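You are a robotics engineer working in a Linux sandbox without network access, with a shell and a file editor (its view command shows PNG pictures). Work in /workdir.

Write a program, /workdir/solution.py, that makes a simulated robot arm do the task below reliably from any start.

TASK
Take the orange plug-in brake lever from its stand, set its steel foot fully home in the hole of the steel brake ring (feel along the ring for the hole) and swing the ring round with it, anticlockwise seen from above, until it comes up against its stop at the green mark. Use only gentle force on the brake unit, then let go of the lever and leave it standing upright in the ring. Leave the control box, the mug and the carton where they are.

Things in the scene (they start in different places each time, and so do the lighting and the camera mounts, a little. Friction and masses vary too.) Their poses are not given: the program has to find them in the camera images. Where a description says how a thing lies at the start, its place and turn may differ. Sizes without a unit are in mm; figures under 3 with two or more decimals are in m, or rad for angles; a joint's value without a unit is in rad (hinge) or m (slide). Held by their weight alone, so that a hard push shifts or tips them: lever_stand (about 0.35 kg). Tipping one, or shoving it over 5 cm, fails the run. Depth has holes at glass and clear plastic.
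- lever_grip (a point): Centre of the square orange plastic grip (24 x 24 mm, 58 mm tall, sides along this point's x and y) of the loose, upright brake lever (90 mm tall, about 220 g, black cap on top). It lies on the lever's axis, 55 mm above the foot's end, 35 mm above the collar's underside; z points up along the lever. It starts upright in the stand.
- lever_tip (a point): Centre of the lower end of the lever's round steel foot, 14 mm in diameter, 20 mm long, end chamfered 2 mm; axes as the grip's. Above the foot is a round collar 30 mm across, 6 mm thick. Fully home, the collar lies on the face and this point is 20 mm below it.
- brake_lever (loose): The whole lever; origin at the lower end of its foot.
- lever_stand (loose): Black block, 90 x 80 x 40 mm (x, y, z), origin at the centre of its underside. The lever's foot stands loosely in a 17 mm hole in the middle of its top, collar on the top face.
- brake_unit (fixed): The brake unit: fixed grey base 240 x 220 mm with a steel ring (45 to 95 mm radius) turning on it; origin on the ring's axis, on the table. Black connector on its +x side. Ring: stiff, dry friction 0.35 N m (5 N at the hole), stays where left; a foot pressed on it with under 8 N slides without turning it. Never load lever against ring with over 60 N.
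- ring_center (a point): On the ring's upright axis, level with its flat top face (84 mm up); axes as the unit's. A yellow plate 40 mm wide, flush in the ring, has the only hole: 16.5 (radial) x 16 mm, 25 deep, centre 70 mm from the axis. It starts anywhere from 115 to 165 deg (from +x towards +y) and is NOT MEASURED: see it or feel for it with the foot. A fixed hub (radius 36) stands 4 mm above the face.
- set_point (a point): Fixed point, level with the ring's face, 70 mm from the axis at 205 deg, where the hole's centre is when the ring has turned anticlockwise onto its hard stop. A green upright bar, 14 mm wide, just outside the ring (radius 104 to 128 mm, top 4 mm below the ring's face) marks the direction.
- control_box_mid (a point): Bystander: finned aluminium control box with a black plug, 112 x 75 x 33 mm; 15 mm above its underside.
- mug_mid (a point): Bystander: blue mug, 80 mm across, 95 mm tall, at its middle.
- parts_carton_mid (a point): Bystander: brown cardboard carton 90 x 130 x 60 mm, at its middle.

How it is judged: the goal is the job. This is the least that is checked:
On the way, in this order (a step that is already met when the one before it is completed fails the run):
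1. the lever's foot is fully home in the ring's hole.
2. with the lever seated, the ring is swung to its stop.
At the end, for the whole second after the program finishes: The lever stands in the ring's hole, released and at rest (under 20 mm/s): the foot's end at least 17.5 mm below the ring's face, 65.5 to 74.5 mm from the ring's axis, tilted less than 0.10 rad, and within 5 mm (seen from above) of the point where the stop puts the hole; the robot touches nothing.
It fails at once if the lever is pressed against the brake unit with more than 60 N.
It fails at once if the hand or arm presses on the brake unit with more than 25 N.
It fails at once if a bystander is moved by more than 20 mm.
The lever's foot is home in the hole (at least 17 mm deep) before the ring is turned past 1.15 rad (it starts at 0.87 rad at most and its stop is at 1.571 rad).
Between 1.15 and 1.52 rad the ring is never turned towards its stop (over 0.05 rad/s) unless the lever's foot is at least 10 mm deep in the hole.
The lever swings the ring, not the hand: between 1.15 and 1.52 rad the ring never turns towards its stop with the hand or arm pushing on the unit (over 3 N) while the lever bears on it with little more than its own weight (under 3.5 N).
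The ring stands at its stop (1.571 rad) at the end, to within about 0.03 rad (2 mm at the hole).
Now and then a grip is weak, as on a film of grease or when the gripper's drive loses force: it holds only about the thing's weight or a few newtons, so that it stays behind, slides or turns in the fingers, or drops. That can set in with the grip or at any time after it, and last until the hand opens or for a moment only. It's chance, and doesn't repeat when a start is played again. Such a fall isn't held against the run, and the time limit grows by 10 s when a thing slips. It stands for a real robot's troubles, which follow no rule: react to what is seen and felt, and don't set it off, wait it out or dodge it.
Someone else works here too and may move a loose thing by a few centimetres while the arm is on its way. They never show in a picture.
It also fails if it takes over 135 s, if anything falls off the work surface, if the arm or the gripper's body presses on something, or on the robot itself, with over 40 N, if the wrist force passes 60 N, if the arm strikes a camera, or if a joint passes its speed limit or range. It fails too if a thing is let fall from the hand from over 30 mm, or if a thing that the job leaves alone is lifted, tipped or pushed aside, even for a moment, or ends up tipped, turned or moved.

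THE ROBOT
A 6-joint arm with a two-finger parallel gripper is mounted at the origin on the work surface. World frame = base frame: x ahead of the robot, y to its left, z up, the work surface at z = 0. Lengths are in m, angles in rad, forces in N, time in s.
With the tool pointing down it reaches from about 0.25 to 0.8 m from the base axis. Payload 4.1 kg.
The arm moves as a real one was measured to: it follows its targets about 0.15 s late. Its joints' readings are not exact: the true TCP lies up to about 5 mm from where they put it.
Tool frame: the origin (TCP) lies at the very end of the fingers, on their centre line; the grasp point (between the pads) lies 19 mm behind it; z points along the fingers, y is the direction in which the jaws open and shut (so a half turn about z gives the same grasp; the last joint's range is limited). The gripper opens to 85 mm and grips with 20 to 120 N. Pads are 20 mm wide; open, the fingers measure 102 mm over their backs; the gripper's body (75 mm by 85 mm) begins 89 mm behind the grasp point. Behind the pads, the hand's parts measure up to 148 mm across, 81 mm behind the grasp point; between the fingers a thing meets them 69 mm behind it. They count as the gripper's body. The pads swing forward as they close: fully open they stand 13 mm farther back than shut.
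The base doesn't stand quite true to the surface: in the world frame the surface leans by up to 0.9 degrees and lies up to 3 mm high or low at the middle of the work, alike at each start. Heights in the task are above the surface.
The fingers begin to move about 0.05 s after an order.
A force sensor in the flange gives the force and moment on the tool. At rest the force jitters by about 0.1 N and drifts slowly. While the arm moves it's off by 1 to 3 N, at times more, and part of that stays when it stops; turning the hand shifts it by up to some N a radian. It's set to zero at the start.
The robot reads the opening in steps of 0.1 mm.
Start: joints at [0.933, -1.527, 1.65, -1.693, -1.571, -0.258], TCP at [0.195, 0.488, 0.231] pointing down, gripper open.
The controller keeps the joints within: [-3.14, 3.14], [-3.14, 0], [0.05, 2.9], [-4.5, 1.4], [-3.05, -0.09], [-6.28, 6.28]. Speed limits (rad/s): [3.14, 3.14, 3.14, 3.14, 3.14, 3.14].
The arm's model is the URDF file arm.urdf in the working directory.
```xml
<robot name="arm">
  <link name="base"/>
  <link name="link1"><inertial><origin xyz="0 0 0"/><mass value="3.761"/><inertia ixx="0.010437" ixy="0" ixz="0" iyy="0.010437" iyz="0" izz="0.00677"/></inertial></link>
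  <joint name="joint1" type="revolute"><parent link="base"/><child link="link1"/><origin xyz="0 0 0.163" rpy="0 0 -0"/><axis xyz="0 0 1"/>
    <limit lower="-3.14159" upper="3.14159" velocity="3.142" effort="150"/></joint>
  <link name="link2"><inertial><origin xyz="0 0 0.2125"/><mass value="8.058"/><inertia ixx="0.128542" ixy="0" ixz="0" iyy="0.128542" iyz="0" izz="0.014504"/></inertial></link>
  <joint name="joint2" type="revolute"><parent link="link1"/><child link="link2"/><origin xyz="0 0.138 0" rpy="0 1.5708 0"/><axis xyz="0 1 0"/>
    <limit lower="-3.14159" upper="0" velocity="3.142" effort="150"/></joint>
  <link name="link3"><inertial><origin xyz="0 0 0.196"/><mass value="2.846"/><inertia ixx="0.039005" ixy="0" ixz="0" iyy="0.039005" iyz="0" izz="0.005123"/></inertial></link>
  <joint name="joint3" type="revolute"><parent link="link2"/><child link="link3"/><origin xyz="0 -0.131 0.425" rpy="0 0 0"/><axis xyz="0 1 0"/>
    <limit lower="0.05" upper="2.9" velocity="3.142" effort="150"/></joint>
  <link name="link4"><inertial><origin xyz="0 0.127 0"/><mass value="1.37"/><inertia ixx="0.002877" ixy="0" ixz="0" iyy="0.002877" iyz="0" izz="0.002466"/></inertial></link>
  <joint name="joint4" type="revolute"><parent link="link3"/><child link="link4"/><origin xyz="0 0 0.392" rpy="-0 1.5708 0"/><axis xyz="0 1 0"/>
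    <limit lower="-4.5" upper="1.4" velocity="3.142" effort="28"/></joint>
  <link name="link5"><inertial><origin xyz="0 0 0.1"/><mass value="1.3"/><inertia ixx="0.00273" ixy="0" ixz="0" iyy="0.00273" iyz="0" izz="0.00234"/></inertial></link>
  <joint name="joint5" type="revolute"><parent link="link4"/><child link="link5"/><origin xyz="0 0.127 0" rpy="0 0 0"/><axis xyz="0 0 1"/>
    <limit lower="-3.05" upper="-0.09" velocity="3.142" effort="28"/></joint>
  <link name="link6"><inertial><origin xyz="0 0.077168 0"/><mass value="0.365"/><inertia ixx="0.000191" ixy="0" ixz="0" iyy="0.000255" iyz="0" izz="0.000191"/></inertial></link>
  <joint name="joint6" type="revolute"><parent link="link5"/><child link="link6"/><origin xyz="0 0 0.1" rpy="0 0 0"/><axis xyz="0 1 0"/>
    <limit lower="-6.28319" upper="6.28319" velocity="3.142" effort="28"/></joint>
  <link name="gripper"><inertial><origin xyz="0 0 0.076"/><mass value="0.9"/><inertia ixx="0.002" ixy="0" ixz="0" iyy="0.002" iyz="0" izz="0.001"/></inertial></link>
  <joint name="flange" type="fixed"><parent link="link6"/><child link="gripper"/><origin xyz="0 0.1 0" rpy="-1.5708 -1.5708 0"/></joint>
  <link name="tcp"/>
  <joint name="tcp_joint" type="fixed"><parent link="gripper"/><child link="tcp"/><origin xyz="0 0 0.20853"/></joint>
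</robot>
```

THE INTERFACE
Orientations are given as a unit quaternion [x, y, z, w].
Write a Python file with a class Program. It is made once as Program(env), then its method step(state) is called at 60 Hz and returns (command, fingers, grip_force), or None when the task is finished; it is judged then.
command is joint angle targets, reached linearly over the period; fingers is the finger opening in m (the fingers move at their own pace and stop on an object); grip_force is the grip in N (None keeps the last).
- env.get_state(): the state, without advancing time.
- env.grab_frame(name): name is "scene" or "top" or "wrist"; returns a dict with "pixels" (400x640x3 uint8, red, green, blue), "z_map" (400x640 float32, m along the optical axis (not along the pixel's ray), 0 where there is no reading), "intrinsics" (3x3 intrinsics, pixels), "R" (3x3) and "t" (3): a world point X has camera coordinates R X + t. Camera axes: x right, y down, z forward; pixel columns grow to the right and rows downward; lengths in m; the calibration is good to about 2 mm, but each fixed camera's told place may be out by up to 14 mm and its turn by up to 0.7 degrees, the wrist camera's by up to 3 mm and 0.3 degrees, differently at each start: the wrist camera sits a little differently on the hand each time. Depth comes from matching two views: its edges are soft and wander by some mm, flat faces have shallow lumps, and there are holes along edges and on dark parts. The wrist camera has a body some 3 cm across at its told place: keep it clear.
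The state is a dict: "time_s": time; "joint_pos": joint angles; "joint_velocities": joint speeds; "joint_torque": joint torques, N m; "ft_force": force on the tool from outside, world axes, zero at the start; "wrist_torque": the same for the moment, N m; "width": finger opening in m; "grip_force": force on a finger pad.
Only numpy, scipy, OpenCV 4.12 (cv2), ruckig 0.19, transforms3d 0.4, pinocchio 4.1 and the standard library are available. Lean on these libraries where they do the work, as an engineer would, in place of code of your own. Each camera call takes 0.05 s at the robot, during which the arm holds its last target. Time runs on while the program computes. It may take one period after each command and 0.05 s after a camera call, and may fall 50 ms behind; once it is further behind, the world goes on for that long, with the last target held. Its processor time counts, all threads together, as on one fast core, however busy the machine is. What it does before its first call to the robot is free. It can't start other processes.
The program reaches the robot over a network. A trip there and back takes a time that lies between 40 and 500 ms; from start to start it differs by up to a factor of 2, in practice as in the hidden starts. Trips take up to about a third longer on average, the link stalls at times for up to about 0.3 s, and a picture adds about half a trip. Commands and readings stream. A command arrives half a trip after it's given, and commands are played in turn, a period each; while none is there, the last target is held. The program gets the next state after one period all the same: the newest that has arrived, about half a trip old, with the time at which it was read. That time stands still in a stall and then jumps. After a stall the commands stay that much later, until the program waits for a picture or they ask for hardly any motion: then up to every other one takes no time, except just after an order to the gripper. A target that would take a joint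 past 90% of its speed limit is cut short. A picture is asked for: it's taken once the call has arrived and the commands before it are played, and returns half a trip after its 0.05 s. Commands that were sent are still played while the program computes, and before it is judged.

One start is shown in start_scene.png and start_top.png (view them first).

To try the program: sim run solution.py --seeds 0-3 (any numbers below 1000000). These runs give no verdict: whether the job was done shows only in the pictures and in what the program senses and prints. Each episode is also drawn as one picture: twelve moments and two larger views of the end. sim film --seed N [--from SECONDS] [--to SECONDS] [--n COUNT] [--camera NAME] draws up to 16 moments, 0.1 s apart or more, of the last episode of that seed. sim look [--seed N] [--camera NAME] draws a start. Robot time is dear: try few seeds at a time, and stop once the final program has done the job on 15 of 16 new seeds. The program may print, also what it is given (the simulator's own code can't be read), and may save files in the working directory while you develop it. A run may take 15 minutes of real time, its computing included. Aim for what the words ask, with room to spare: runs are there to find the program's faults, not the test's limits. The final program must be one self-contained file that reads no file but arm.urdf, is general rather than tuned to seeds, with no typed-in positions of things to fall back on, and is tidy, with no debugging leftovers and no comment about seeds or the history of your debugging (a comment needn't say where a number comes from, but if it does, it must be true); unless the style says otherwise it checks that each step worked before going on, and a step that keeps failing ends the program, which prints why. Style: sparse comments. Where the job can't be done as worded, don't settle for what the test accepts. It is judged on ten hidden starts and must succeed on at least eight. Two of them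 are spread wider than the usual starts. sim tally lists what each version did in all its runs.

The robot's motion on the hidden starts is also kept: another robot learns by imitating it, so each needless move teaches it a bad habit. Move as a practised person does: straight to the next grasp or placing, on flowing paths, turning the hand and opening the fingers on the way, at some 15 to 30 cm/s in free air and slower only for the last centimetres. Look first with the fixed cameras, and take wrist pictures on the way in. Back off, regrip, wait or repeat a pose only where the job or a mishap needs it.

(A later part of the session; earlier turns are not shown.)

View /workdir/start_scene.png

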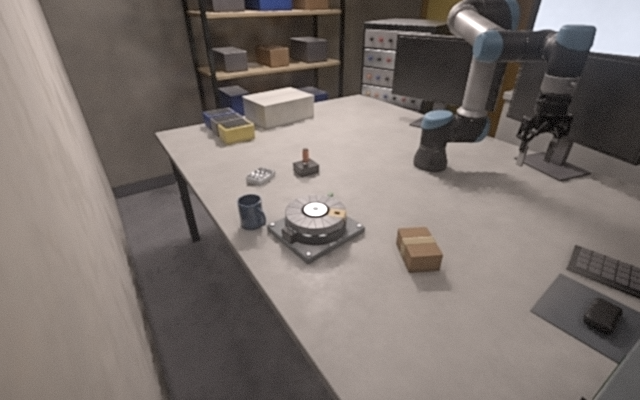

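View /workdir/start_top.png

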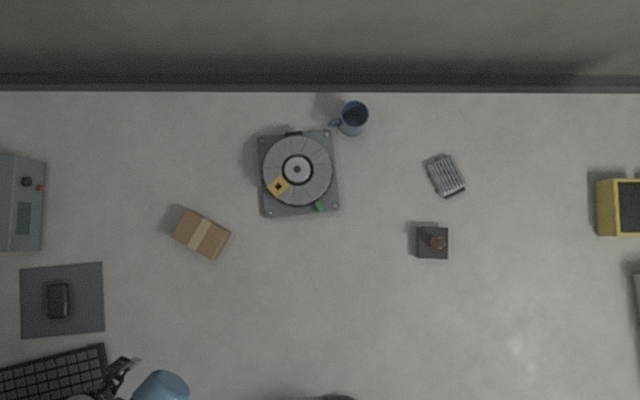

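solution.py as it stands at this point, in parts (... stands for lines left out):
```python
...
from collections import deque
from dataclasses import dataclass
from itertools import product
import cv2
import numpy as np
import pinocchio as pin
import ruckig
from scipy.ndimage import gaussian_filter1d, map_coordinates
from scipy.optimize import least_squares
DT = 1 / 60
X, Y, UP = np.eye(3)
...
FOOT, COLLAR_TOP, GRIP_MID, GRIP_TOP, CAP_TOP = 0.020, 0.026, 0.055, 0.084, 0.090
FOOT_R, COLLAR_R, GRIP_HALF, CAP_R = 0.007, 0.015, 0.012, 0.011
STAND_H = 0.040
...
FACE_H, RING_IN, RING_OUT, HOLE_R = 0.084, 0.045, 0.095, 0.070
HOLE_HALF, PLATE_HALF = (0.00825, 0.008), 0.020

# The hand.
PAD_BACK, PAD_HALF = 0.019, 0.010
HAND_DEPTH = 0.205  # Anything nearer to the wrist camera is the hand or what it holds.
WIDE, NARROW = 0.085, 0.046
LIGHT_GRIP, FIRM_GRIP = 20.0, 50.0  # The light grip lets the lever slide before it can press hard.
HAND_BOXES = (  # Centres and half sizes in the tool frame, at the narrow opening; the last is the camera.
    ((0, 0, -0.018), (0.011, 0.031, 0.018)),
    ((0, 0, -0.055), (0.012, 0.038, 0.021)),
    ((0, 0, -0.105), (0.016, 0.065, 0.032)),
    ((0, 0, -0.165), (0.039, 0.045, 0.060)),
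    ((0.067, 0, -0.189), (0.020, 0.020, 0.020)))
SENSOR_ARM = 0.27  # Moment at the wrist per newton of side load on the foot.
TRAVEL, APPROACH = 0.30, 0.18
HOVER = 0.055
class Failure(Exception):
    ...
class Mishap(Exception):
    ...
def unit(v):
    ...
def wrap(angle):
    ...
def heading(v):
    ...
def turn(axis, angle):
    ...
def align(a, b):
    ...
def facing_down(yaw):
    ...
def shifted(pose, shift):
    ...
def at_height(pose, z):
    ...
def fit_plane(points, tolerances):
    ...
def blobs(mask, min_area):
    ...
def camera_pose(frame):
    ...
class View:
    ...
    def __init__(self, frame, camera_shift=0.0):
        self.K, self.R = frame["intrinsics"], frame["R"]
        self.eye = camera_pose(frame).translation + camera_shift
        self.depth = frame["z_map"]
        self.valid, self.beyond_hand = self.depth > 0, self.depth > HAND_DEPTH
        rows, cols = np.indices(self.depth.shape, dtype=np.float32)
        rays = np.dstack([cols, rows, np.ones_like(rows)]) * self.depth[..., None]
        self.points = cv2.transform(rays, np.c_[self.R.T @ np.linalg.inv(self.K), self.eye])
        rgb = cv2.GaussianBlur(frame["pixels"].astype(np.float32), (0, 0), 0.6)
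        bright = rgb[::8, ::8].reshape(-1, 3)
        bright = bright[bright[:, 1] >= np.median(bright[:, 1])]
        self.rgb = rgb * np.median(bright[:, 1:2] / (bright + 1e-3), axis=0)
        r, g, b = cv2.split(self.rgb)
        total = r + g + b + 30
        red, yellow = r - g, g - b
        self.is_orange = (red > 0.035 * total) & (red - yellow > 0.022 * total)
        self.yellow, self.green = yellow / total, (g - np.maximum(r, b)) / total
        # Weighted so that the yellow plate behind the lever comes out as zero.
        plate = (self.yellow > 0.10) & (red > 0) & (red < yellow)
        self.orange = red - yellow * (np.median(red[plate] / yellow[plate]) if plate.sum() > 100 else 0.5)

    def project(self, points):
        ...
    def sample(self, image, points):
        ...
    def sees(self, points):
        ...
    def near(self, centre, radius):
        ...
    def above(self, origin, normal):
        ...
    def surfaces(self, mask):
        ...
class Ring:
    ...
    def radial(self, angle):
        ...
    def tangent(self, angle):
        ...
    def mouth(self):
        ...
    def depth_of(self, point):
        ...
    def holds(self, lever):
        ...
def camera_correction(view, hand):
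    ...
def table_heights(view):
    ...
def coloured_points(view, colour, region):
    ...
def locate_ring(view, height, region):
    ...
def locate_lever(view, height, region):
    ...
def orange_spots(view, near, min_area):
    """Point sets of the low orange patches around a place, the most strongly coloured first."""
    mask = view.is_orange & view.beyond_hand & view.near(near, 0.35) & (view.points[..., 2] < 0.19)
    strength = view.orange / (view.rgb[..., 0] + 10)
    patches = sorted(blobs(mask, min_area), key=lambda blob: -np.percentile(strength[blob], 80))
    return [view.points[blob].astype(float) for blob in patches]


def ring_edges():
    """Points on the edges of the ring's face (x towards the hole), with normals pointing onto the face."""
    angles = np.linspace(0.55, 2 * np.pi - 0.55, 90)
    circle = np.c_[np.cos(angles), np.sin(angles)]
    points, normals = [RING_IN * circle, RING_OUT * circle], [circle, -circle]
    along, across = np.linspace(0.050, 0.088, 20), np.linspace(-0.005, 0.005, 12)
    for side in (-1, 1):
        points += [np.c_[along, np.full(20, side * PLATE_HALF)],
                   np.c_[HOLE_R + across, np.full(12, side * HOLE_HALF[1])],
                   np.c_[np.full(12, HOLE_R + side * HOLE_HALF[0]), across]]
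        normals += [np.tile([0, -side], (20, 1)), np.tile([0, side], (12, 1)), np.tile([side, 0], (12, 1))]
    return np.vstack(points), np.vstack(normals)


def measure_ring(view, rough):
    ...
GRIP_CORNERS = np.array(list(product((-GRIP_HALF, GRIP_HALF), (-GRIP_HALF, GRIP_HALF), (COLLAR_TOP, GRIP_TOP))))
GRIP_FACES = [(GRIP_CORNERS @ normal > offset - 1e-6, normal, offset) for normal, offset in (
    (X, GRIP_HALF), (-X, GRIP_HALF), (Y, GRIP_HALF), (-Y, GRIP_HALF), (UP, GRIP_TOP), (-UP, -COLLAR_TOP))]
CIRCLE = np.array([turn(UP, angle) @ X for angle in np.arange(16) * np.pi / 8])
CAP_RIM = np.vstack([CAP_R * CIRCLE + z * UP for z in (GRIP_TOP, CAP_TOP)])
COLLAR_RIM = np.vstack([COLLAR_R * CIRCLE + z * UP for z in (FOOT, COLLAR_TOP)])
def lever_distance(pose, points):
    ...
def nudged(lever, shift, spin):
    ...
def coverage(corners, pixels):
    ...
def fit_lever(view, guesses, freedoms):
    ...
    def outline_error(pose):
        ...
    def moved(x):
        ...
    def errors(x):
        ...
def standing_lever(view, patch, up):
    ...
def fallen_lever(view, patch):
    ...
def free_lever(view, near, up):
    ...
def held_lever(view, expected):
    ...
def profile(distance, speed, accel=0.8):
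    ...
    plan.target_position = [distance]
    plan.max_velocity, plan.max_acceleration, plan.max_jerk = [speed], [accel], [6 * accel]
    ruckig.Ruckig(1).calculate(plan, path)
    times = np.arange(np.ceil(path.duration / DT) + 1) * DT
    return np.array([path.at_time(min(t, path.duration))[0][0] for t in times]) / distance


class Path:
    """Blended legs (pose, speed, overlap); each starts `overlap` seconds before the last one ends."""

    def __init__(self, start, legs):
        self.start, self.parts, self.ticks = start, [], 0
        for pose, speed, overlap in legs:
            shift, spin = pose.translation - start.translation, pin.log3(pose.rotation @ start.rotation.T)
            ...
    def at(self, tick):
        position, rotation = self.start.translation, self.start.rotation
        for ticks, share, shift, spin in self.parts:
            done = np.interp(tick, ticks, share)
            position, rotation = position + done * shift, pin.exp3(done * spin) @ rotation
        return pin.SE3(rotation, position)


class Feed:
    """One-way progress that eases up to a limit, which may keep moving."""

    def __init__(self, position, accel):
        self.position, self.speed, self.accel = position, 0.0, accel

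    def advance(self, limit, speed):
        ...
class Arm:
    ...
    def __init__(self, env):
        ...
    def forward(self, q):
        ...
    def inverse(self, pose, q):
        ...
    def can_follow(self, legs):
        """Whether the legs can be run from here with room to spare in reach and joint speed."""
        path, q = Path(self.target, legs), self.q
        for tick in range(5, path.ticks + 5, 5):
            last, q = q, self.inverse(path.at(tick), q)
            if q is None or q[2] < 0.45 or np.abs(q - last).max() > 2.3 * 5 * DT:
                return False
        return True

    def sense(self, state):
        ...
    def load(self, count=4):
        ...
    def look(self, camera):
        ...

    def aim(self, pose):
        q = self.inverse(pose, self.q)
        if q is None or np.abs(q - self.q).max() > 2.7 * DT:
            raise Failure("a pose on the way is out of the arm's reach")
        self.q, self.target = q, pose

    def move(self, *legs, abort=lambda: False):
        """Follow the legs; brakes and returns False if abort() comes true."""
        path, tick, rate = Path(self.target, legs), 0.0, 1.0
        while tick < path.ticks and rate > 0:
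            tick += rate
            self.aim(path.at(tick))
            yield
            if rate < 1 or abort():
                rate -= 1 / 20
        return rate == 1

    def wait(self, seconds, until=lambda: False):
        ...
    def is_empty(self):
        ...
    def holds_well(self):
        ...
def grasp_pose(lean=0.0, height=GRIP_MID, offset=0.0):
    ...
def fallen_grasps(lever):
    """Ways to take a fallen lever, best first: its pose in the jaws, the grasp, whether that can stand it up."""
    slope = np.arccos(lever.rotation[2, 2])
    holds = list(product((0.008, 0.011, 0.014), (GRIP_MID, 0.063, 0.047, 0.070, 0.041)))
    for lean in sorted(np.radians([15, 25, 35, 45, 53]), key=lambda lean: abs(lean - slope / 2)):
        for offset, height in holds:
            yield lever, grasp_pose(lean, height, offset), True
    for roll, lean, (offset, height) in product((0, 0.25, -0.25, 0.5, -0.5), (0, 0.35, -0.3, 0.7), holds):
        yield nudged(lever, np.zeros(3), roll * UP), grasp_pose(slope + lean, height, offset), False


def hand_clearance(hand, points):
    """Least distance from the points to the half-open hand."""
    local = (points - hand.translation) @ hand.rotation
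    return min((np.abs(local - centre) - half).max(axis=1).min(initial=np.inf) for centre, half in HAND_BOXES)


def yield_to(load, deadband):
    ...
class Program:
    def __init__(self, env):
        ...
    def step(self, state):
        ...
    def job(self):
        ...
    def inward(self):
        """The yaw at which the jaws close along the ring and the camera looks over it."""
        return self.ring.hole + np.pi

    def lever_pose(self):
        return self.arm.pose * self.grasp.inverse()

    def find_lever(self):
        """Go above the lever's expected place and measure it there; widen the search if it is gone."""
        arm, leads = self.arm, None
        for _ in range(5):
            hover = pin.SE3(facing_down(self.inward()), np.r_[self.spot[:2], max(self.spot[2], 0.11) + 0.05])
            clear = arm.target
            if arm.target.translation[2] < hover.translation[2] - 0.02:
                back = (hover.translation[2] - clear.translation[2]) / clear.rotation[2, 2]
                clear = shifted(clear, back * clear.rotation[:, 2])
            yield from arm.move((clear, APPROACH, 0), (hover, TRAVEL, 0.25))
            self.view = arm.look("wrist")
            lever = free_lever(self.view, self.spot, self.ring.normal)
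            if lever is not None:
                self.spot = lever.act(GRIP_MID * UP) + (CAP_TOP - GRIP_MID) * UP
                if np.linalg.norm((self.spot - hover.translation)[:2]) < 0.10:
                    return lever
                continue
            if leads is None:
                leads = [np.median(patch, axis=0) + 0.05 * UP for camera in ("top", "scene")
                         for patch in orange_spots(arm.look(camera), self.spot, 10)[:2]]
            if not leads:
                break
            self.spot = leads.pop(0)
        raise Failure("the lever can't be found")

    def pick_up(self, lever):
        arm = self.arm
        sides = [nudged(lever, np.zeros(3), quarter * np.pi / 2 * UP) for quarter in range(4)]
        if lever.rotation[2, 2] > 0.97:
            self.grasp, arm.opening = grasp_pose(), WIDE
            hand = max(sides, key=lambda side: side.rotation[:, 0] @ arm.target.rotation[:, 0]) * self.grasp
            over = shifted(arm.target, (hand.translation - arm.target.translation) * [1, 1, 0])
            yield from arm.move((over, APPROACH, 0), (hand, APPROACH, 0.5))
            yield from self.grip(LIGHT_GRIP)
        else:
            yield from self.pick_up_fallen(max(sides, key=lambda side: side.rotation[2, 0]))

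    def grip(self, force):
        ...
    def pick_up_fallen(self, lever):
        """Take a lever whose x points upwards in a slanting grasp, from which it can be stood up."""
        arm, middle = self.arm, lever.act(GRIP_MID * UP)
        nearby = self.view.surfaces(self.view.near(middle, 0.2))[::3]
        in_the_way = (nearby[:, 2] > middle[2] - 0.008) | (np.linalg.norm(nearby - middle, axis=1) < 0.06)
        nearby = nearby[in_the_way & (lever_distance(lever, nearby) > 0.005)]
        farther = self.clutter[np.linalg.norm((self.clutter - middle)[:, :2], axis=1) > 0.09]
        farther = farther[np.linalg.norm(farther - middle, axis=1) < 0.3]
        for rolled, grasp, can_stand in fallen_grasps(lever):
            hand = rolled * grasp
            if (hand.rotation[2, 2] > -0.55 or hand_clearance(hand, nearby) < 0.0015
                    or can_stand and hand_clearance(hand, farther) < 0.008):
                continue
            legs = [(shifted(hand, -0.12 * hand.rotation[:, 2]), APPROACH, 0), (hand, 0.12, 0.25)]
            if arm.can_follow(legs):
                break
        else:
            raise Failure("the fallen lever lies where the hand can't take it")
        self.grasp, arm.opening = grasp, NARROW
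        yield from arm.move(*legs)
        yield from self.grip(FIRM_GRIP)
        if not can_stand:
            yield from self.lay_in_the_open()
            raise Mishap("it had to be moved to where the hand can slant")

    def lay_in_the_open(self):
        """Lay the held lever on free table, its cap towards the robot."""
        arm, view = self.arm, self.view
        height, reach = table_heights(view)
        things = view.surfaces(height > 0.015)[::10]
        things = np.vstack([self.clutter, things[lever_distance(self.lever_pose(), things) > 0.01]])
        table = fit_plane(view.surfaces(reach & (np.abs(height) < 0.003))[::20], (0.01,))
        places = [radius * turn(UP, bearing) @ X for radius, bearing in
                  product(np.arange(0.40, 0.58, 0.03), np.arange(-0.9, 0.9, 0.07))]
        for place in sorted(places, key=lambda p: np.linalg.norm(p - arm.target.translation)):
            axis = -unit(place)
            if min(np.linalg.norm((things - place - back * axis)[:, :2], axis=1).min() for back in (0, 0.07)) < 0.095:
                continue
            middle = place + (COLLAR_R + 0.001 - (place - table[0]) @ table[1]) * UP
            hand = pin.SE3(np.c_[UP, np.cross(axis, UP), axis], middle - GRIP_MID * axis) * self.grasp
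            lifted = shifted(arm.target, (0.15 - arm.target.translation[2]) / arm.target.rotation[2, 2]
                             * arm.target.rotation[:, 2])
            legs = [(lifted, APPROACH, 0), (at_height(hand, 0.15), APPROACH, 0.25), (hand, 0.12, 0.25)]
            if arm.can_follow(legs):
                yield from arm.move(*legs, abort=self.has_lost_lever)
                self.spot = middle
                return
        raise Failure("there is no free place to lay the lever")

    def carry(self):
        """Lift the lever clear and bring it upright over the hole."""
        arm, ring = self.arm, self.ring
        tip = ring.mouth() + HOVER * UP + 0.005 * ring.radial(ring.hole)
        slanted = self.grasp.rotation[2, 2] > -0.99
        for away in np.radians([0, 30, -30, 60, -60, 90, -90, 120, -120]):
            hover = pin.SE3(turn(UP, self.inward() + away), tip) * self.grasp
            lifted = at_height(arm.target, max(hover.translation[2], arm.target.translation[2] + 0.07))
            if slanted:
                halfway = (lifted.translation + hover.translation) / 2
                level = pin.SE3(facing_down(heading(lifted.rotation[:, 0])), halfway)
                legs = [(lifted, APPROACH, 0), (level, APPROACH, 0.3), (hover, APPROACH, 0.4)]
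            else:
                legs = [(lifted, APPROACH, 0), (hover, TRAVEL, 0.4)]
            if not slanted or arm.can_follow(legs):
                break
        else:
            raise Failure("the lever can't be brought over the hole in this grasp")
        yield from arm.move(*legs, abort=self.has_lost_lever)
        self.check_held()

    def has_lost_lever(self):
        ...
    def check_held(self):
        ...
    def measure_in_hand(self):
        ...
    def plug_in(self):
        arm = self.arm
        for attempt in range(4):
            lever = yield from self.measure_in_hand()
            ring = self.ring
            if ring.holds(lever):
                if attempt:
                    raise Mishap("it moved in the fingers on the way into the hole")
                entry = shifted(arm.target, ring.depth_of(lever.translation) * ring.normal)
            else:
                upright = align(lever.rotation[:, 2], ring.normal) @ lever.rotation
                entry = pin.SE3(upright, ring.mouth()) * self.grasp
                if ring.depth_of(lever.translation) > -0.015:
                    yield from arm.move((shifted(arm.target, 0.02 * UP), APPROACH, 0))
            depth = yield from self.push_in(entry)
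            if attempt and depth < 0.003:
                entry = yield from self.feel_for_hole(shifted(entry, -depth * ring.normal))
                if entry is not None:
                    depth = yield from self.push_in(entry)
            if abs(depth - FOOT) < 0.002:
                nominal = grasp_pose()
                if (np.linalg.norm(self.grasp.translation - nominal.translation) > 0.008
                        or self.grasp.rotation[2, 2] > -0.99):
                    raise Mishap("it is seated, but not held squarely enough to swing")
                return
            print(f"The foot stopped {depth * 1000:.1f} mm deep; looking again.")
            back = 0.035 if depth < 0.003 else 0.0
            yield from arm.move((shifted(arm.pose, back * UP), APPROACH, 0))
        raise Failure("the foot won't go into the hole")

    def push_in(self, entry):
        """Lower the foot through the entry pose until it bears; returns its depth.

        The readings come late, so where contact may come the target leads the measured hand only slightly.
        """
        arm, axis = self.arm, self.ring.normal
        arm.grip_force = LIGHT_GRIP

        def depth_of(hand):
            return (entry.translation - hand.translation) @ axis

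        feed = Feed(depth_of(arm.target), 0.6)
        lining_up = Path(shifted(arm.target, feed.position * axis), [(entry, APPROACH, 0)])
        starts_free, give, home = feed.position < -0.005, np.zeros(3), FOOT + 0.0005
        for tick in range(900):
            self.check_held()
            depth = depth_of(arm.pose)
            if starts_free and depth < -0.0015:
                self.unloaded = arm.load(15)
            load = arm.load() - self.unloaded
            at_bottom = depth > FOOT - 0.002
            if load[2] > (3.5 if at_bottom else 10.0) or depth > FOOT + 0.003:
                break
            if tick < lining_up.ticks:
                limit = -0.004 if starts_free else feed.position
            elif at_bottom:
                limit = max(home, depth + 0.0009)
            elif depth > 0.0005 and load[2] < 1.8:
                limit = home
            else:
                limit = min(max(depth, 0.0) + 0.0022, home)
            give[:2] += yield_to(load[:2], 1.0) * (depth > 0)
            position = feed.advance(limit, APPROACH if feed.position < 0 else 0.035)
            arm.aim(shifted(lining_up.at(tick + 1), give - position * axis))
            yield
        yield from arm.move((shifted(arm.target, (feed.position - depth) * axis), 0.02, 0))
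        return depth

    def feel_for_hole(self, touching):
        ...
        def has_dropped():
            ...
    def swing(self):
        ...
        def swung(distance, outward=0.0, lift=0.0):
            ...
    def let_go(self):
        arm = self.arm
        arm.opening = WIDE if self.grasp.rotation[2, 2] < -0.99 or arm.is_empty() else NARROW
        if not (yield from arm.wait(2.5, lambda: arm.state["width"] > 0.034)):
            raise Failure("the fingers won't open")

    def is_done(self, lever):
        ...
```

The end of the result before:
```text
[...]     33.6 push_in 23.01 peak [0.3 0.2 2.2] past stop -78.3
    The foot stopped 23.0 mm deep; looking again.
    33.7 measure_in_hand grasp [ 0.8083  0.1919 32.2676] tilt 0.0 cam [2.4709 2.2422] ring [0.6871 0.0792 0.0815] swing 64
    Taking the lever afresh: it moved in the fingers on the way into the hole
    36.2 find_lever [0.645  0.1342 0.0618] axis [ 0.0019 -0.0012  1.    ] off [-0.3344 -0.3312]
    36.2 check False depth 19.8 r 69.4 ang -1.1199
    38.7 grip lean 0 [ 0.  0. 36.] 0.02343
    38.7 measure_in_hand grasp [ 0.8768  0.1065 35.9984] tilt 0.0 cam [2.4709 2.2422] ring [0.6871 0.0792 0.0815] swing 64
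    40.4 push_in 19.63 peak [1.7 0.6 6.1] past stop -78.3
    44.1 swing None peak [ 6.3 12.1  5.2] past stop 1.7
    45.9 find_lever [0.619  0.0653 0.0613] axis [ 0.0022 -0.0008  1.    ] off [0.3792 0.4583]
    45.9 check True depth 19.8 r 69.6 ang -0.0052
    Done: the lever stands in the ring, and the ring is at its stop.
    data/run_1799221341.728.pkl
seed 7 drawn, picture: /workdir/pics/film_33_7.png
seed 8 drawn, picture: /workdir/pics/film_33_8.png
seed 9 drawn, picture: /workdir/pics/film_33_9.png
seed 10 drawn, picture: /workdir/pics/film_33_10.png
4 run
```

```bash
cd /workdir; python - <<'E'
s=open('solution.py').read()
def rep(a,b):
    global s
    assert s.count(a)==1,a
    s=s.replace(a,b)
def cut(a,b,new):
    global s
    i=s.index(a); j=s.index(b,i); s=s[:i]+new+s[j:]
rep("        self.is_orange = (red > 0.035 * total) & (red - yellow > 0.022 * total)\n","        self.redness = (red - yellow) / total\n        self.is_orange = (red > 0.035 * total) & (self.redness > 0.022)\n")
cut("    strength = view.orange","def ring_edges",'''    patches = [(np.percentile(view.redness[blob], 80), blob) for blob in blobs(mask, min_area)]
    patches.sort(key=lambda patch: -patch[0])
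    return [view.points[blob].astype(float) for redness, blob in patches if redness > 0.032]


''')
cut("    def find_lever","    def pick_up(",'''    def find_lever(self):
        """Go above the lever's expected place and measure it there; widen the search if it is gone."""
        arm, leads = self.arm, None
        for looks_left in reversed(range(6)):
            hover = pin.SE3(facing_down(self.inward()), np.r_[self.spot[:2], max(self.spot[2], 0.11) + 0.05])
            clear = at_height(arm.target, max(arm.target.translation[2], hover.translation[2]))
            yield from arm.move((clear, APPROACH, 0), (hover, TRAVEL, 0.25))
            self.view = view = arm.look("wrist")
            lever = free_lever(view, self.spot, self.ring.normal)
            if lever is not None:
                self.spot = lever.act(GRIP_MID * UP) + (CAP_TOP - GRIP_MID) * UP
                outline = lever.translation + GRIP_CORNERS @ lever.rotation.T
                unhidden = view.sample((view.beyond_hand | ~view.valid).astype(np.float32), outline).min() > 0.5
                if unhidden and np.linalg.norm((self.spot - hover.translation)[:2]) < 0.10 or not looks_left:
                    return lever
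                continue
            if not leads:
                leads = [np.median(patch, axis=0) + 0.05 * UP for source in (view, arm.look("scene"), arm.look("top"))
                         for patch in orange_spots(source, self.spot, 6)[:1]]
                leads.append(hover.act(-0.15 * X) - 0.05 * UP)
            self.spot = leads.pop(0)
        raise Failure("the lever can't be found")

''')
rep("            yield from arm.move((over, APPROACH, 0), (hand, APPROACH, 0.5))\n","            yield from arm.move((over, APPROACH, 0), (hand, APPROACH, 0.5), late_opening=NARROW)\n")
rep('''    def move(self, *legs, abort=lambda: False):
        """Follow the legs; brakes and returns False if abort() comes true."""
''','''    def move(self, *legs, abort=lambda: False, late_opening=None):
        """Follow the legs; brakes and returns False if abort() comes true."""
''')
rep('''            self.aim(path.at(tick))
''','''            self.aim(path.at(tick))
            if late_opening is not None and (path.ticks - tick) * DT < 0.25:
                self.opening = late_opening
''')
rep("q[2] < 0.45 or","not 0.5 < q[2] < 2.6 or")
rep("            legs = [(shifted(hand, -0.12 * hand.rotation[:, 2]), APPROACH, 0), (hand, 0.12, 0.25)]\n","            legs = down_to(hand, arm.target.translation[2])\n")
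rep("def hand_clearance",'''def down_to(hand, height):
    """Legs that cross at a safe height and come straight down."""
    return [(at_height(hand, height), APPROACH, 0.25), (hand, APPROACH, 0.25)]


def hand_clearance''')
cut("    def lay_in_the_open","    def carry",'''    def lay_in_the_open(self):
        """Lay the held lever on free table where a slanting grasp can reach it."""
        arm, view = self.arm, self.view
        height, reach = table_heights(view)
        things = view.surfaces(height > 0.015)[::10]
        things = np.vstack([self.clutter[::3], things[lever_distance(self.lever_pose(), things) > 0.01]])
        origin, normal = fit_plane(view.surfaces(reach & (np.abs(height) < 0.003))[::20], (0.01,))
        places = [radius * turn(UP, bearing) @ X for radius, bearing in
                  product(np.arange(0.38, 0.60, 0.03), np.arange(-1.0, 1.0, 0.08))]
        places.sort(key=lambda place: np.linalg.norm(place - arm.target.translation))
        lifted = at_height(arm.target, max(0.15, arm.target.translation[2] + 0.05))
        for place in places:
            if np.linalg.norm((things - place)[:, :2], axis=1).min() < 0.08:
                continue
            middle = place + (COLLAR_R + 0.001 - (place - origin) @ normal) * UP
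            for axis in (turn(UP, angle) @ unit(place) for angle in (1.6, -1.6, 0.8, -0.8)):
                lever = pin.SE3(np.c_[UP, np.cross(axis, UP), axis], middle - GRIP_MID * axis)
                later = lever * grasp_pose(np.pi / 4, GRIP_MID, 0.011)
                legs = [(lifted, APPROACH, 0), *down_to(lever * self.grasp, lifted.translation[2])]
                if (hand_clearance(later, things) > 0.025 and arm.can_follow(legs)
                        and arm.can_follow(down_to(later, 0.16))):
                    if (yield from arm.move(*legs, abort=self.has_lost_lever)):
                        self.spot = middle
                    return
        raise Failure("there is no free place to lay the lever")

''')
rep("            if not slanted or arm.can_follow(legs):\n","            if not slanted or arm.can_follow([*legs, (shifted(hover, -(HOVER + FOOT) * UP), APPROACH, 0)]):\n")
rep("            if starts_free and depth < -0.0015:\n                self.unloaded = arm.load(15)\n","            if starts_free and depth < -0.0015 and (tick < 15 or abs(arm.load()[2] - self.unloaded[2]) < 2.5):\n                self.unloaded = arm.load(min(15, tick + 1))\n")
open('solution.py','w').write(s)
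E
cat > inj_off.py <<'E'

_Dev=Program
class Program(_Dev):
    def __init__(s,env):
        _Dev.__init__(s,env); f=s.measure_in_hand; s.k=0
        def g():
            r=yield from f(); s.k+=1
            if s.k<=N:
                s.grasp=shifted(s.grasp,np.array(OFF))
            return r
        s.measure_in_hand=g
E
mv data/run_* old/
(cat solution.py devtail.py; echo "N=2;OFF=(0.001,0.007,0)"; cat inj_off.py) > dev_feel.py; sim run dev_feel.py --seeds 11
(cat solution.py devtail.py; echo "N=1;OFF=(0,0,-0.007)"; cat inj_off.py) > dev_fuse.py; sim run dev_fuse.py --seeds 12
(cat solution.py devtail.py; echo "LO,HI=70,90"; cat inj_drop.py) > dev_drop.py; sim run dev_drop.py --seeds 7,9
```

```text
seed 11: ran (32.32 s, 0.33 s of it while the program computed)
  peaks (forces smoothed over 0.04 s; joint_speed as a share of its limit): {'wrist_N': 18.41, 'joint_speed': 0.3}
  printed:
    4.1 find_lever [ 0.4776 -0.2358  0.0165] axis [0. 0. 1.] off [12.4058 -4.1431]
    6.5 grip lean 0 [ 0.  0. 36.] 0.02343
    9.1 measure_in_hand grasp [ 0.6154  0.1913 36.1525] tilt -0.0 cam [ 2.8013 -0.7018] ring [0.6465 0.0676 0.0824] swing 73
    11.6 push_in 0.21 peak [ 4.2  0.2 17.8] past stop -89.0
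    The foot stopped 0.2 mm deep; looking again.
    12.2 measure_in_hand grasp [ 0.5257  0.5282 36.152 ] tilt 0.0 cam [ 2.8013 -0.7018] ring [0.6467 0.0675 0.0824] swing 73
    14.6 push_in 0.21 peak [ 4.7  0.3 19.4] past stop -88.9
    17.7 feel_for_hole True
    20.0 push_in 19.71 peak [2.9 0.3 8.7] past stop -88.9
    Taking the lever afresh: the stop was not felt where it should be
    30.1 find_lever [0.5774 0.0588 0.0622] axis [0.0086 0.0002 1.    ] off [-0.8357  5.879 ]
    30.1 check True depth 20.0 r 70.2 ang -0.0004
    Done: the lever stands in the ring, and the ring is at its stop.
    data/run_1799221493.640.pkl
seed 11 drawn, picture: /workdir/pics/film_34_11.png
1 run
seed 12: ran (24.26 s, 0.6 s of it while the program computed)
  peaks (forces smoothed over 0.04 s; joint_speed as a share of its limit): {'wrist_N': 55.61, 'joint_speed': 0.31}
  printed:
    3.8 find_lever [ 0.4434 -0.1812  0.0196] axis [0. 0. 1.] off [  0.273  -18.3931]
    6.0 grip lean 0 [ 0.  0. 36.] 0.02343
    8.4 measure_in_hand grasp [ 0.8734  0.112  36.1844] tilt -0.0 cam [-0.0264  0.4313] ring [0.6263 0.0567 0.0847] swing 87
    11.6 push_in 12.93 peak [10.7  4.  59.1] past stop -105.8
    The foot stopped 12.9 mm deep; looking again.
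    11.9 measure_in_hand grasp [ 1.0702  0.1872 31.0782] tilt -0.0 cam [-0.0264  0.4313] ring [0.6262 0.0567 0.0847] swing 88
    Taking the lever afresh: it moved in the fingers on the way into the hole
    13.9 find_lever [0.6108 0.125  0.0651] axis [ 0.0018 -0.0011  1.    ] off [-0.3485  1.0142]
    13.9 check False depth 19.6 r 70.2 ang -1.5306
    16.0 grip lean 0 [ 0.  0. 36.] 0.02343
    16.0 measure_in_hand grasp [ 0.2286  0.0663 36.1288] tilt -0.0 cam [-0.0264  0.4313] ring [0.6263 0.0565 0.0848] swing 88
    17.1 push_in 19.42 peak [3.1 0.5 8.2] past stop -107.2
    20.7 swing None peak [ 7.5 12.1  4.1] past stop 1.2
    22.2 find_lever [0.5575 0.0423 0.0645] axis [ 0.0017 -0.0017  1.    ] off [-0.3804  0.3494]
    22.2 check True depth 19.7 r 70.3 ang 0.0004
    Done: the lever stands in the ring, and the ring is at its stop.
    data/run_1799221560.339.pkl
seed 12 drawn, picture: /workdir/pics/film_35_12.png
1 run
seed 7: ran (56.53 s, 1.26 s of it while the program computed)
  peaks (forces smoothed over 0.04 s; joint_speed as a share of its limit): {'wrist_N': 13.88, 'joint_speed': 0.47}
  printed:
    drop at tick 83
    4.3 find_lever [ 0.5077 -0.188   0.0188] axis [0. 0. 1.] off [-0.224  -3.6513]
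    6.7 grip lean 0 [ 0.  0. 36.] 0.02332
    Taking the lever afresh: it slipped out of the fingers
    13.3 find_lever [ 0.4991 -0.0573  0.0154] axis [-0.408  -0.9121 -0.0411] off [  2.6467 -63.5728]
    13.3 check False depth 68.6 r 149.2 ang -1.5710
    19.3 grip lean 92 [-7.984   0.     55.7805] 0.022770000000000002
    Taking the lever afresh: it had to be moved to where the hand can slant
    26.1 find_lever [ 0.3862 -0.0231  0.0159] axis [-0.256  -0.9657 -0.0435] off [13.7287 52.4054]
    26.1 check False depth 68.1 r 164.8 ang -1.5710
    32.1 grip lean 45 [-2.435  0.    41.565] 0.02178
    37.4 measure_in_hand grasp [-0.3828 -0.5114 43.076 ] tilt 45.0 cam [0.6545 1.0323] ring [0.5078 0.0934 0.0832] swing 88
    41.3 push_in 19.85 peak [3.  6.6 9.8] past stop -107.8
    Taking the lever afresh: it is seated, but not held squarely enough to swing
    43.7 find_lever [0.4884 0.1601 0.065 ] axis [ 0.0094 -0.0051  0.9999] off [ 0.2967 -0.6902]
    43.7 check False depth 20.2 r 69.2 ang -1.5360
    46.2 grip lean 0 [ 0.  0. 36.] 0.02332
    46.2 measure_in_hand grasp [ 0.3288 -0.198  36.3507] tilt 0.0 cam [0.6545 1.0323] ring [0.5088 0.094  0.0846] swing 87
    48.0 push_in 19.63 peak [3.1 0.3 9.5] past stop -106.8
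    52.4 swing None peak [ 7.6 12.1 10.9] past stop 2.0
    54.2 find_lever [0.4406 0.0759 0.0646] axis [ 0.0061 -0.0027  1.    ] off [-0.5585  0.1109]
    54.2 check True depth 20.0 r 69.5 ang 0.0006
    Done: the lever stands in the ring, and the ring is at its stop.
    data/run_1799221694.560.pkl
seed 9: ran (47.09 s, 0.72 s of it while the program computed)
  peaks (forces smoothed over 0.04 s; joint_speed as a share of its limit): {'wrist_N': 16.93, 'joint_speed': 0.61}
  printed:
    drop at tick 86
    3.8 find_lever [ 0.456  -0.2139  0.0184] axis [0. 0. 1.] off [-13.6761 -15.3861]
    5.9 grip lean 0 [ 0.  0. 36.] 0.02343
    Taking the lever afresh: it slipped out of the fingers
    10.2 find_lever [ 0.5049 -0.0886  0.0149] axis [ 0.1821  0.9821 -0.0487] off [ 14.4913 -78.698 ]
    10.2 check False depth 68.3 r 237.1 ang -0.8082
    14.8 grip lean 93 [-7.9775  0.     55.925 ] 0.02178
    Taking the lever afresh: it had to be moved to where the hand can slant
    23.7 find_lever [ 0.5924 -0.0185  0.0143] axis [-0.1167 -0.992  -0.0479] off [ 6.6712 52.1426]
    23.7 check False depth 67.9 r 153.2 ang -0.8043
    28.3 grip lean 45 [ 0.565  0.    33.565] 0.02178
    Taking the lever afresh: it slipped out of the fingers
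    32.2 find_lever [ 0.6088 -0.0245  0.014 ] axis [-0.2347 -0.9713 -0.0394] off [20.5411 27.2389]
    32.2 check False depth 68.2 r 160.3 ang -0.8043
    37.0 grip lean 45 [-2.435  0.    27.565] 0.02519
    40.7 measure_in_hand grasp [-0.9955 -0.6247 29.4681] tilt 45.0 cam [ 0.7643 -0.9791] ring [0.5902 0.1346 0.0844] swing 46
    43.9 push_in 18.82 peak [11.3  3.2 17.5] past stop -55.9
    Taking the lever afresh: it is seated, but not held squarely enough to swing
    Stopped: a pose on the way is out of the arm's reach
    data/run_1799221687.877.pkl
seed 7 drawn, picture: /workdir/pics/film_37_7.png
seed 9 drawn, picture: /workdir/pics/film_37_9.png
2 run
```

```bash
cd /workdir; cat > an16.py <<'E'
import pickle,glob,numpy as np
np.set_printoptions(precision=3,suppress=True,linewidth=150)
fr,log,ev=pickle.load(open('data/run_1799221687.877.pkl','rb'))
for l in log[-70::8]: print(l['phase'],l['cmd'],l['st']['joint_pos'])
for fn in sorted(glob.glob('old/run_17992208*')+glob.glob('data/run*')):
    fr,log,ev=pickle.load(open(fn,'rb'))
    g=np.array([l['st']['grip_force'] for l in log if l['phase']=='push_in' and l['load'][2]<3][:150]); c=np.array([l['st']['grip_force'] for l in log if l['phase']=='carry'][30:])
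    print(fn,g.min().round(2),g.max().round(2),c.min().round(2),c.max().round(2))
E
python an16.py; sim film --seed 9 --from 26 --to 47 --n 12
```

```text
let_go [0.521 0.145 0.095] [ 0.122 -0.812  1.04  -1.029 -1.743  6.111]
find_lever [0.521 0.145 0.095] [ 0.122 -0.812  1.04  -1.028 -1.743  6.111]
find_lever [0.521 0.145 0.103] [ 0.122 -0.812  1.04  -1.028 -1.743  6.111]
find_lever [0.521 0.145 0.123] [ 0.122 -0.812  1.04  -1.028 -1.743  6.111]
find_lever [0.521 0.145 0.147] [ 0.122 -0.812  1.04  -1.028 -1.743  6.111]
find_lever [0.521 0.145 0.17 ] [ 0.122 -0.813  1.035 -1.021 -1.743  6.111]
find_lever [0.521 0.145 0.186] [ 0.122 -0.821  1.013 -0.991 -1.743  6.111]
find_lever [0.521 0.145 0.19 ] [ 0.122 -0.831  0.972 -0.941 -1.743  6.111]
find_lever [0.52  0.145 0.19 ] [ 0.122 -0.838  0.931 -0.893 -1.743  6.111]
data/run_1799221493.640.pkl 22.59 23.48 22.6 23.35
data/run_1799221560.339.pkl 21.13 22.45 21.12 21.16
data/run_1799221687.877.pkl 49.99 50.47 0.0 50.75
data/run_1799221694.560.pkl 50.28 50.33 0.0 51.42
old/run_1799220811.172.pkl 21.48 21.5 21.46 21.57
old/run_1799220811.314.pkl 22.6 22.61 22.59 22.62
old/run_1799220811.585.pkl 21.28 21.31 21.29 21.31
old/run_1799220814.093.pkl 21.96 22.59 21.94 21.98
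old/run_1799220847.820.pkl 23.86 24.45 19.84 23.86
old/run_1799220851.504.pkl 22.31 22.32 22.29 22.77
picture: /workdir/pics/part_0_9.png
```

```bash
cd /workdir; python - <<'E'
s=open('solution.py').read()
def rep(a,b):
    global s
    assert s.count(a)==1,a
    s=s.replace(a,b)
def cut(a,b,new):
    global s
    i=s.index(a); j=s.index(b,i); s=s[:i]+new+s[j:]
cut("class Path:","class Feed",'''def split_yaw(rotation):
    """A hand's turn about the vertical, and the slant that is left."""
    yaw = heading(rotation[:, 1])
    return yaw, turn(UP, -yaw) @ rotation


class Path:
    """Blended legs (pose, speed, overlap); each starts `overlap` seconds before the last one ends."""

    def __init__(self, start, legs, last_joint=0.0):
        self.start, self.parts, self.ticks = start, [], 0
        for pose, speed, overlap in legs:
            (old_yaw, old_slant), (new_yaw, new_slant) = split_yaw(start.rotation), split_yaw(pose.rotation)
            yaw = wrap(new_yaw - old_yaw)
            if abs(yaw) > 0.5 and abs(last_joint - yaw) > max(4.3, abs(last_joint)):
                yaw -= 2 * np.pi * np.sign(yaw)  # The long way round, to unwind the wrist.
            last_joint -= yaw
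            shift, slant = pose.translation - start.translation, pin.log3(new_slant @ old_slant.T)
            share = profile(max(np.linalg.norm(shift), 0.18 * np.hypot(yaw, np.linalg.norm(slant))), speed)
            begin = max(self.ticks - round(overlap / DT), self.ticks - len(share) + 1, 0)
            self.parts.append((begin + np.arange(len(share)), share, shift, yaw, slant))
            start, self.ticks = pose, begin + len(share) - 1

    def at(self, tick):
        position, (total_yaw, rotation) = self.start.translation, split_yaw(self.start.rotation)
        for ticks, share, shift, yaw, slant in self.parts:
            done = np.interp(tick, ticks, share)
            position, total_yaw = position + done * shift, total_yaw + done * yaw
            rotation = pin.exp3(done * slant) @ rotation
        return pin.SE3(turn(UP, total_yaw) @ rotation, position)


''')
rep("path, q = Path(self.target, legs), self.q","path, q = Path(self.target, legs, self.q[5]), self.q")
rep("path, tick, rate = Path(self.target, legs), 0.0, 1.0","path, tick, rate = Path(self.target, legs, self.q[5]), 0.0, 1.0")
cut("            if slanted:\n                halfway","            if not slanted or",'''            legs = [(lifted, APPROACH, 0), (hover, TRAVEL, 0.4)]
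''')
rep("            if not slanted or arm.can_follow","            if self.is_square() or arm.can_follow")
rep("        slanted = self.grasp.rotation[2, 2] > -0.99\n","")
cut("                nominal = grasp_pose()\n","                    raise Mishap(\"it is seated","                if not self.is_square():\n")
rep('''    def find_lever(self):''','''    def is_square(self):
        """Whether the lever is held from straight above, about its middle."""
        offset = np.linalg.norm(self.grasp.translation - grasp_pose().translation)
        return offset < 0.008 and self.grasp.rotation[2, 2] < -0.99

    def find_lever(self):''')
rep("arm.opening = WIDE if self.grasp.rotation[2, 2] < -0.99 or arm.is_empty() else NARROW","arm.opening = WIDE if self.grasp.rotation[2, 2] < -0.9 or arm.is_empty() else NARROW")
rep("        arm.grip_force = LIGHT_GRIP\n","")
rep("LIGHT_GRIP, FIRM_GRIP = 20.0, 50.0  # The light grip lets the lever slide before it can press hard.","LIGHT_GRIP, FIRM_GRIP = 20.0, 50.0")
rep("        for tick in range(900):\n            self.check_held()\n","""        pad_force, trusted = arm.state["grip_force"], self.is_square()
        for tick in range(1200):
            self.check_held()
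            # A slip shows in the pad force; the collar may then meet the face early.
            trusted = trusted and abs(arm.state["grip_force"] - pad_force) < 1.5
""")
rep("elif depth > 0.0005 and load[2] < 1.8:","elif trusted and depth > 0.0005 and load[2] < 1.8:")
rep('''                if entry is not None:
''','''                if entry is not None:
                    self.grasp = pin.SE3(upright, ring.mouth()).inverse() * entry
''')
cut("            ring = self.ring\n            if ring.holds(lever):","            depth = yield from self.push_in(entry)\n            if attempt",'''            ring, upright = self.ring, align(lever.rotation[:, 2], self.ring.normal) @ lever.rotation
            if ring.holds(lever):
                if attempt:
                    raise Mishap("it moved in the fingers on the way into the hole")
                entry = shifted(arm.target, ring.depth_of(lever.translation) * ring.normal)
            else:
                entry = pin.SE3(upright, ring.mouth()) * self.grasp
                if ring.depth_of(lever.translation) > -0.012:
                    yield from arm.move((shifted(arm.target, 0.025 * UP), APPROACH, 0))
''')
rep('''    holds = list(product((0.008, 0.011, 0.014), (GRIP_MID, 0.063, 0.047, 0.070, 0.041)))
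''','''    offsets = (0.008, 0.010, 0.012)
''')
rep("        for offset, height in holds:\n","        for offset, height in product(offsets, (GRIP_MID, 0.063, 0.070)):\n")
rep("    for roll, lean, (offset, height) in product((0, 0.25, -0.25, 0.5, -0.5), (0, 0.35, -0.3, 0.7), holds):\n","""    for roll, lean, offset, height in product((0, 0.25, -0.25, 0.5, -0.5), (0, 0.35, -0.3, 0.7),
                                              (*offsets, 0.015), (GRIP_MID, 0.065, 0.045)):
""")
rep("            for axis in (turn(UP, angle) @ unit(place) for angle in (1.6, -1.6, 0.8, -0.8)):\n","""            axes = [turn(UP, angle) @ unit(place) for angle in (1.6, -1.6, 0.8, -0.8)]
            for axis in sorted(axes, key=lambda axis: -axis @ self.lever_pose().rotation[:, 2]):
""")
open('solution.py','w').write(s)
E
cat > an17.py <<'E'
import pickle,sys
from solution import *
np.set_printoptions(precision=4,suppress=True,linewidth=150)
for fn in sys.argv[1:]:
  fr,log,ev=pickle.load(open(fn,'rb'))
  for F in fr[2:]:
    if F['phase']!='find_lever' or F['cam']!='wrist': continue
    v=View(F); L=free_lever(v,v.eye,UP)
    if L is None or L.rotation[2,2]>.9: continue
    L=max([nudged(L,np.zeros(3),k*np.pi/2*UP) for k in range(4)],key=lambda s:s.rotation[2,0]); print(L.translation,L.rotation[:,0])
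    pts=v.surfaces(v.near(L.translation,.2))[::3]; pts=pts[lever_distance(L,pts)>.005]
    print([float(round(hand_clearance(L*grasp_pose(np.radians(45),h,o),pts)*1000,1)) for o in (.008,.01,.012,.014) for h in (.055,.07)])
E
python an17.py data/run_17992216*
```

```text
[ 0.504  -0.0894  0.0149] [-0.0124  0.0518  0.9986]
[-24.3, -25.0, -22.9, -23.6, -21.5, -22.2, -20.1, -20.8]
[ 0.5915 -0.0193  0.0143] [-0.0303 -0.0447  0.9985]
[-3.0, -4.5, -1.6, -3.1, -0.2, -1.7, 1.2, -0.3]
[ 0.6079 -0.0253  0.014 ] [-0.028  -0.0337  0.999 ]
[-3.1, -2.9, -1.7, -1.5, -0.3, -0.1, 1.1, 1.3]
[ 0.5008 -0.0563  0.0162] [-0.0234 -0.0406  0.9989]
[-3.4, -11.5, -2.6, -10.9, -2.0, -9.5, -0.6, -8.1]
[ 0.4999 -0.0565  0.0154] [-0.0219 -0.0352  0.9991]
[-3.0, -10.8, -2.1, -9.4, -0.7, -8.5, -0.3, -8.1]
[ 0.387  -0.0222  0.0159] [-0.009  -0.0427  0.999 ]
[-0.5, -0.5, 0.9, 0.9, 2.3, 2.4, 3.8, 3.8]
```

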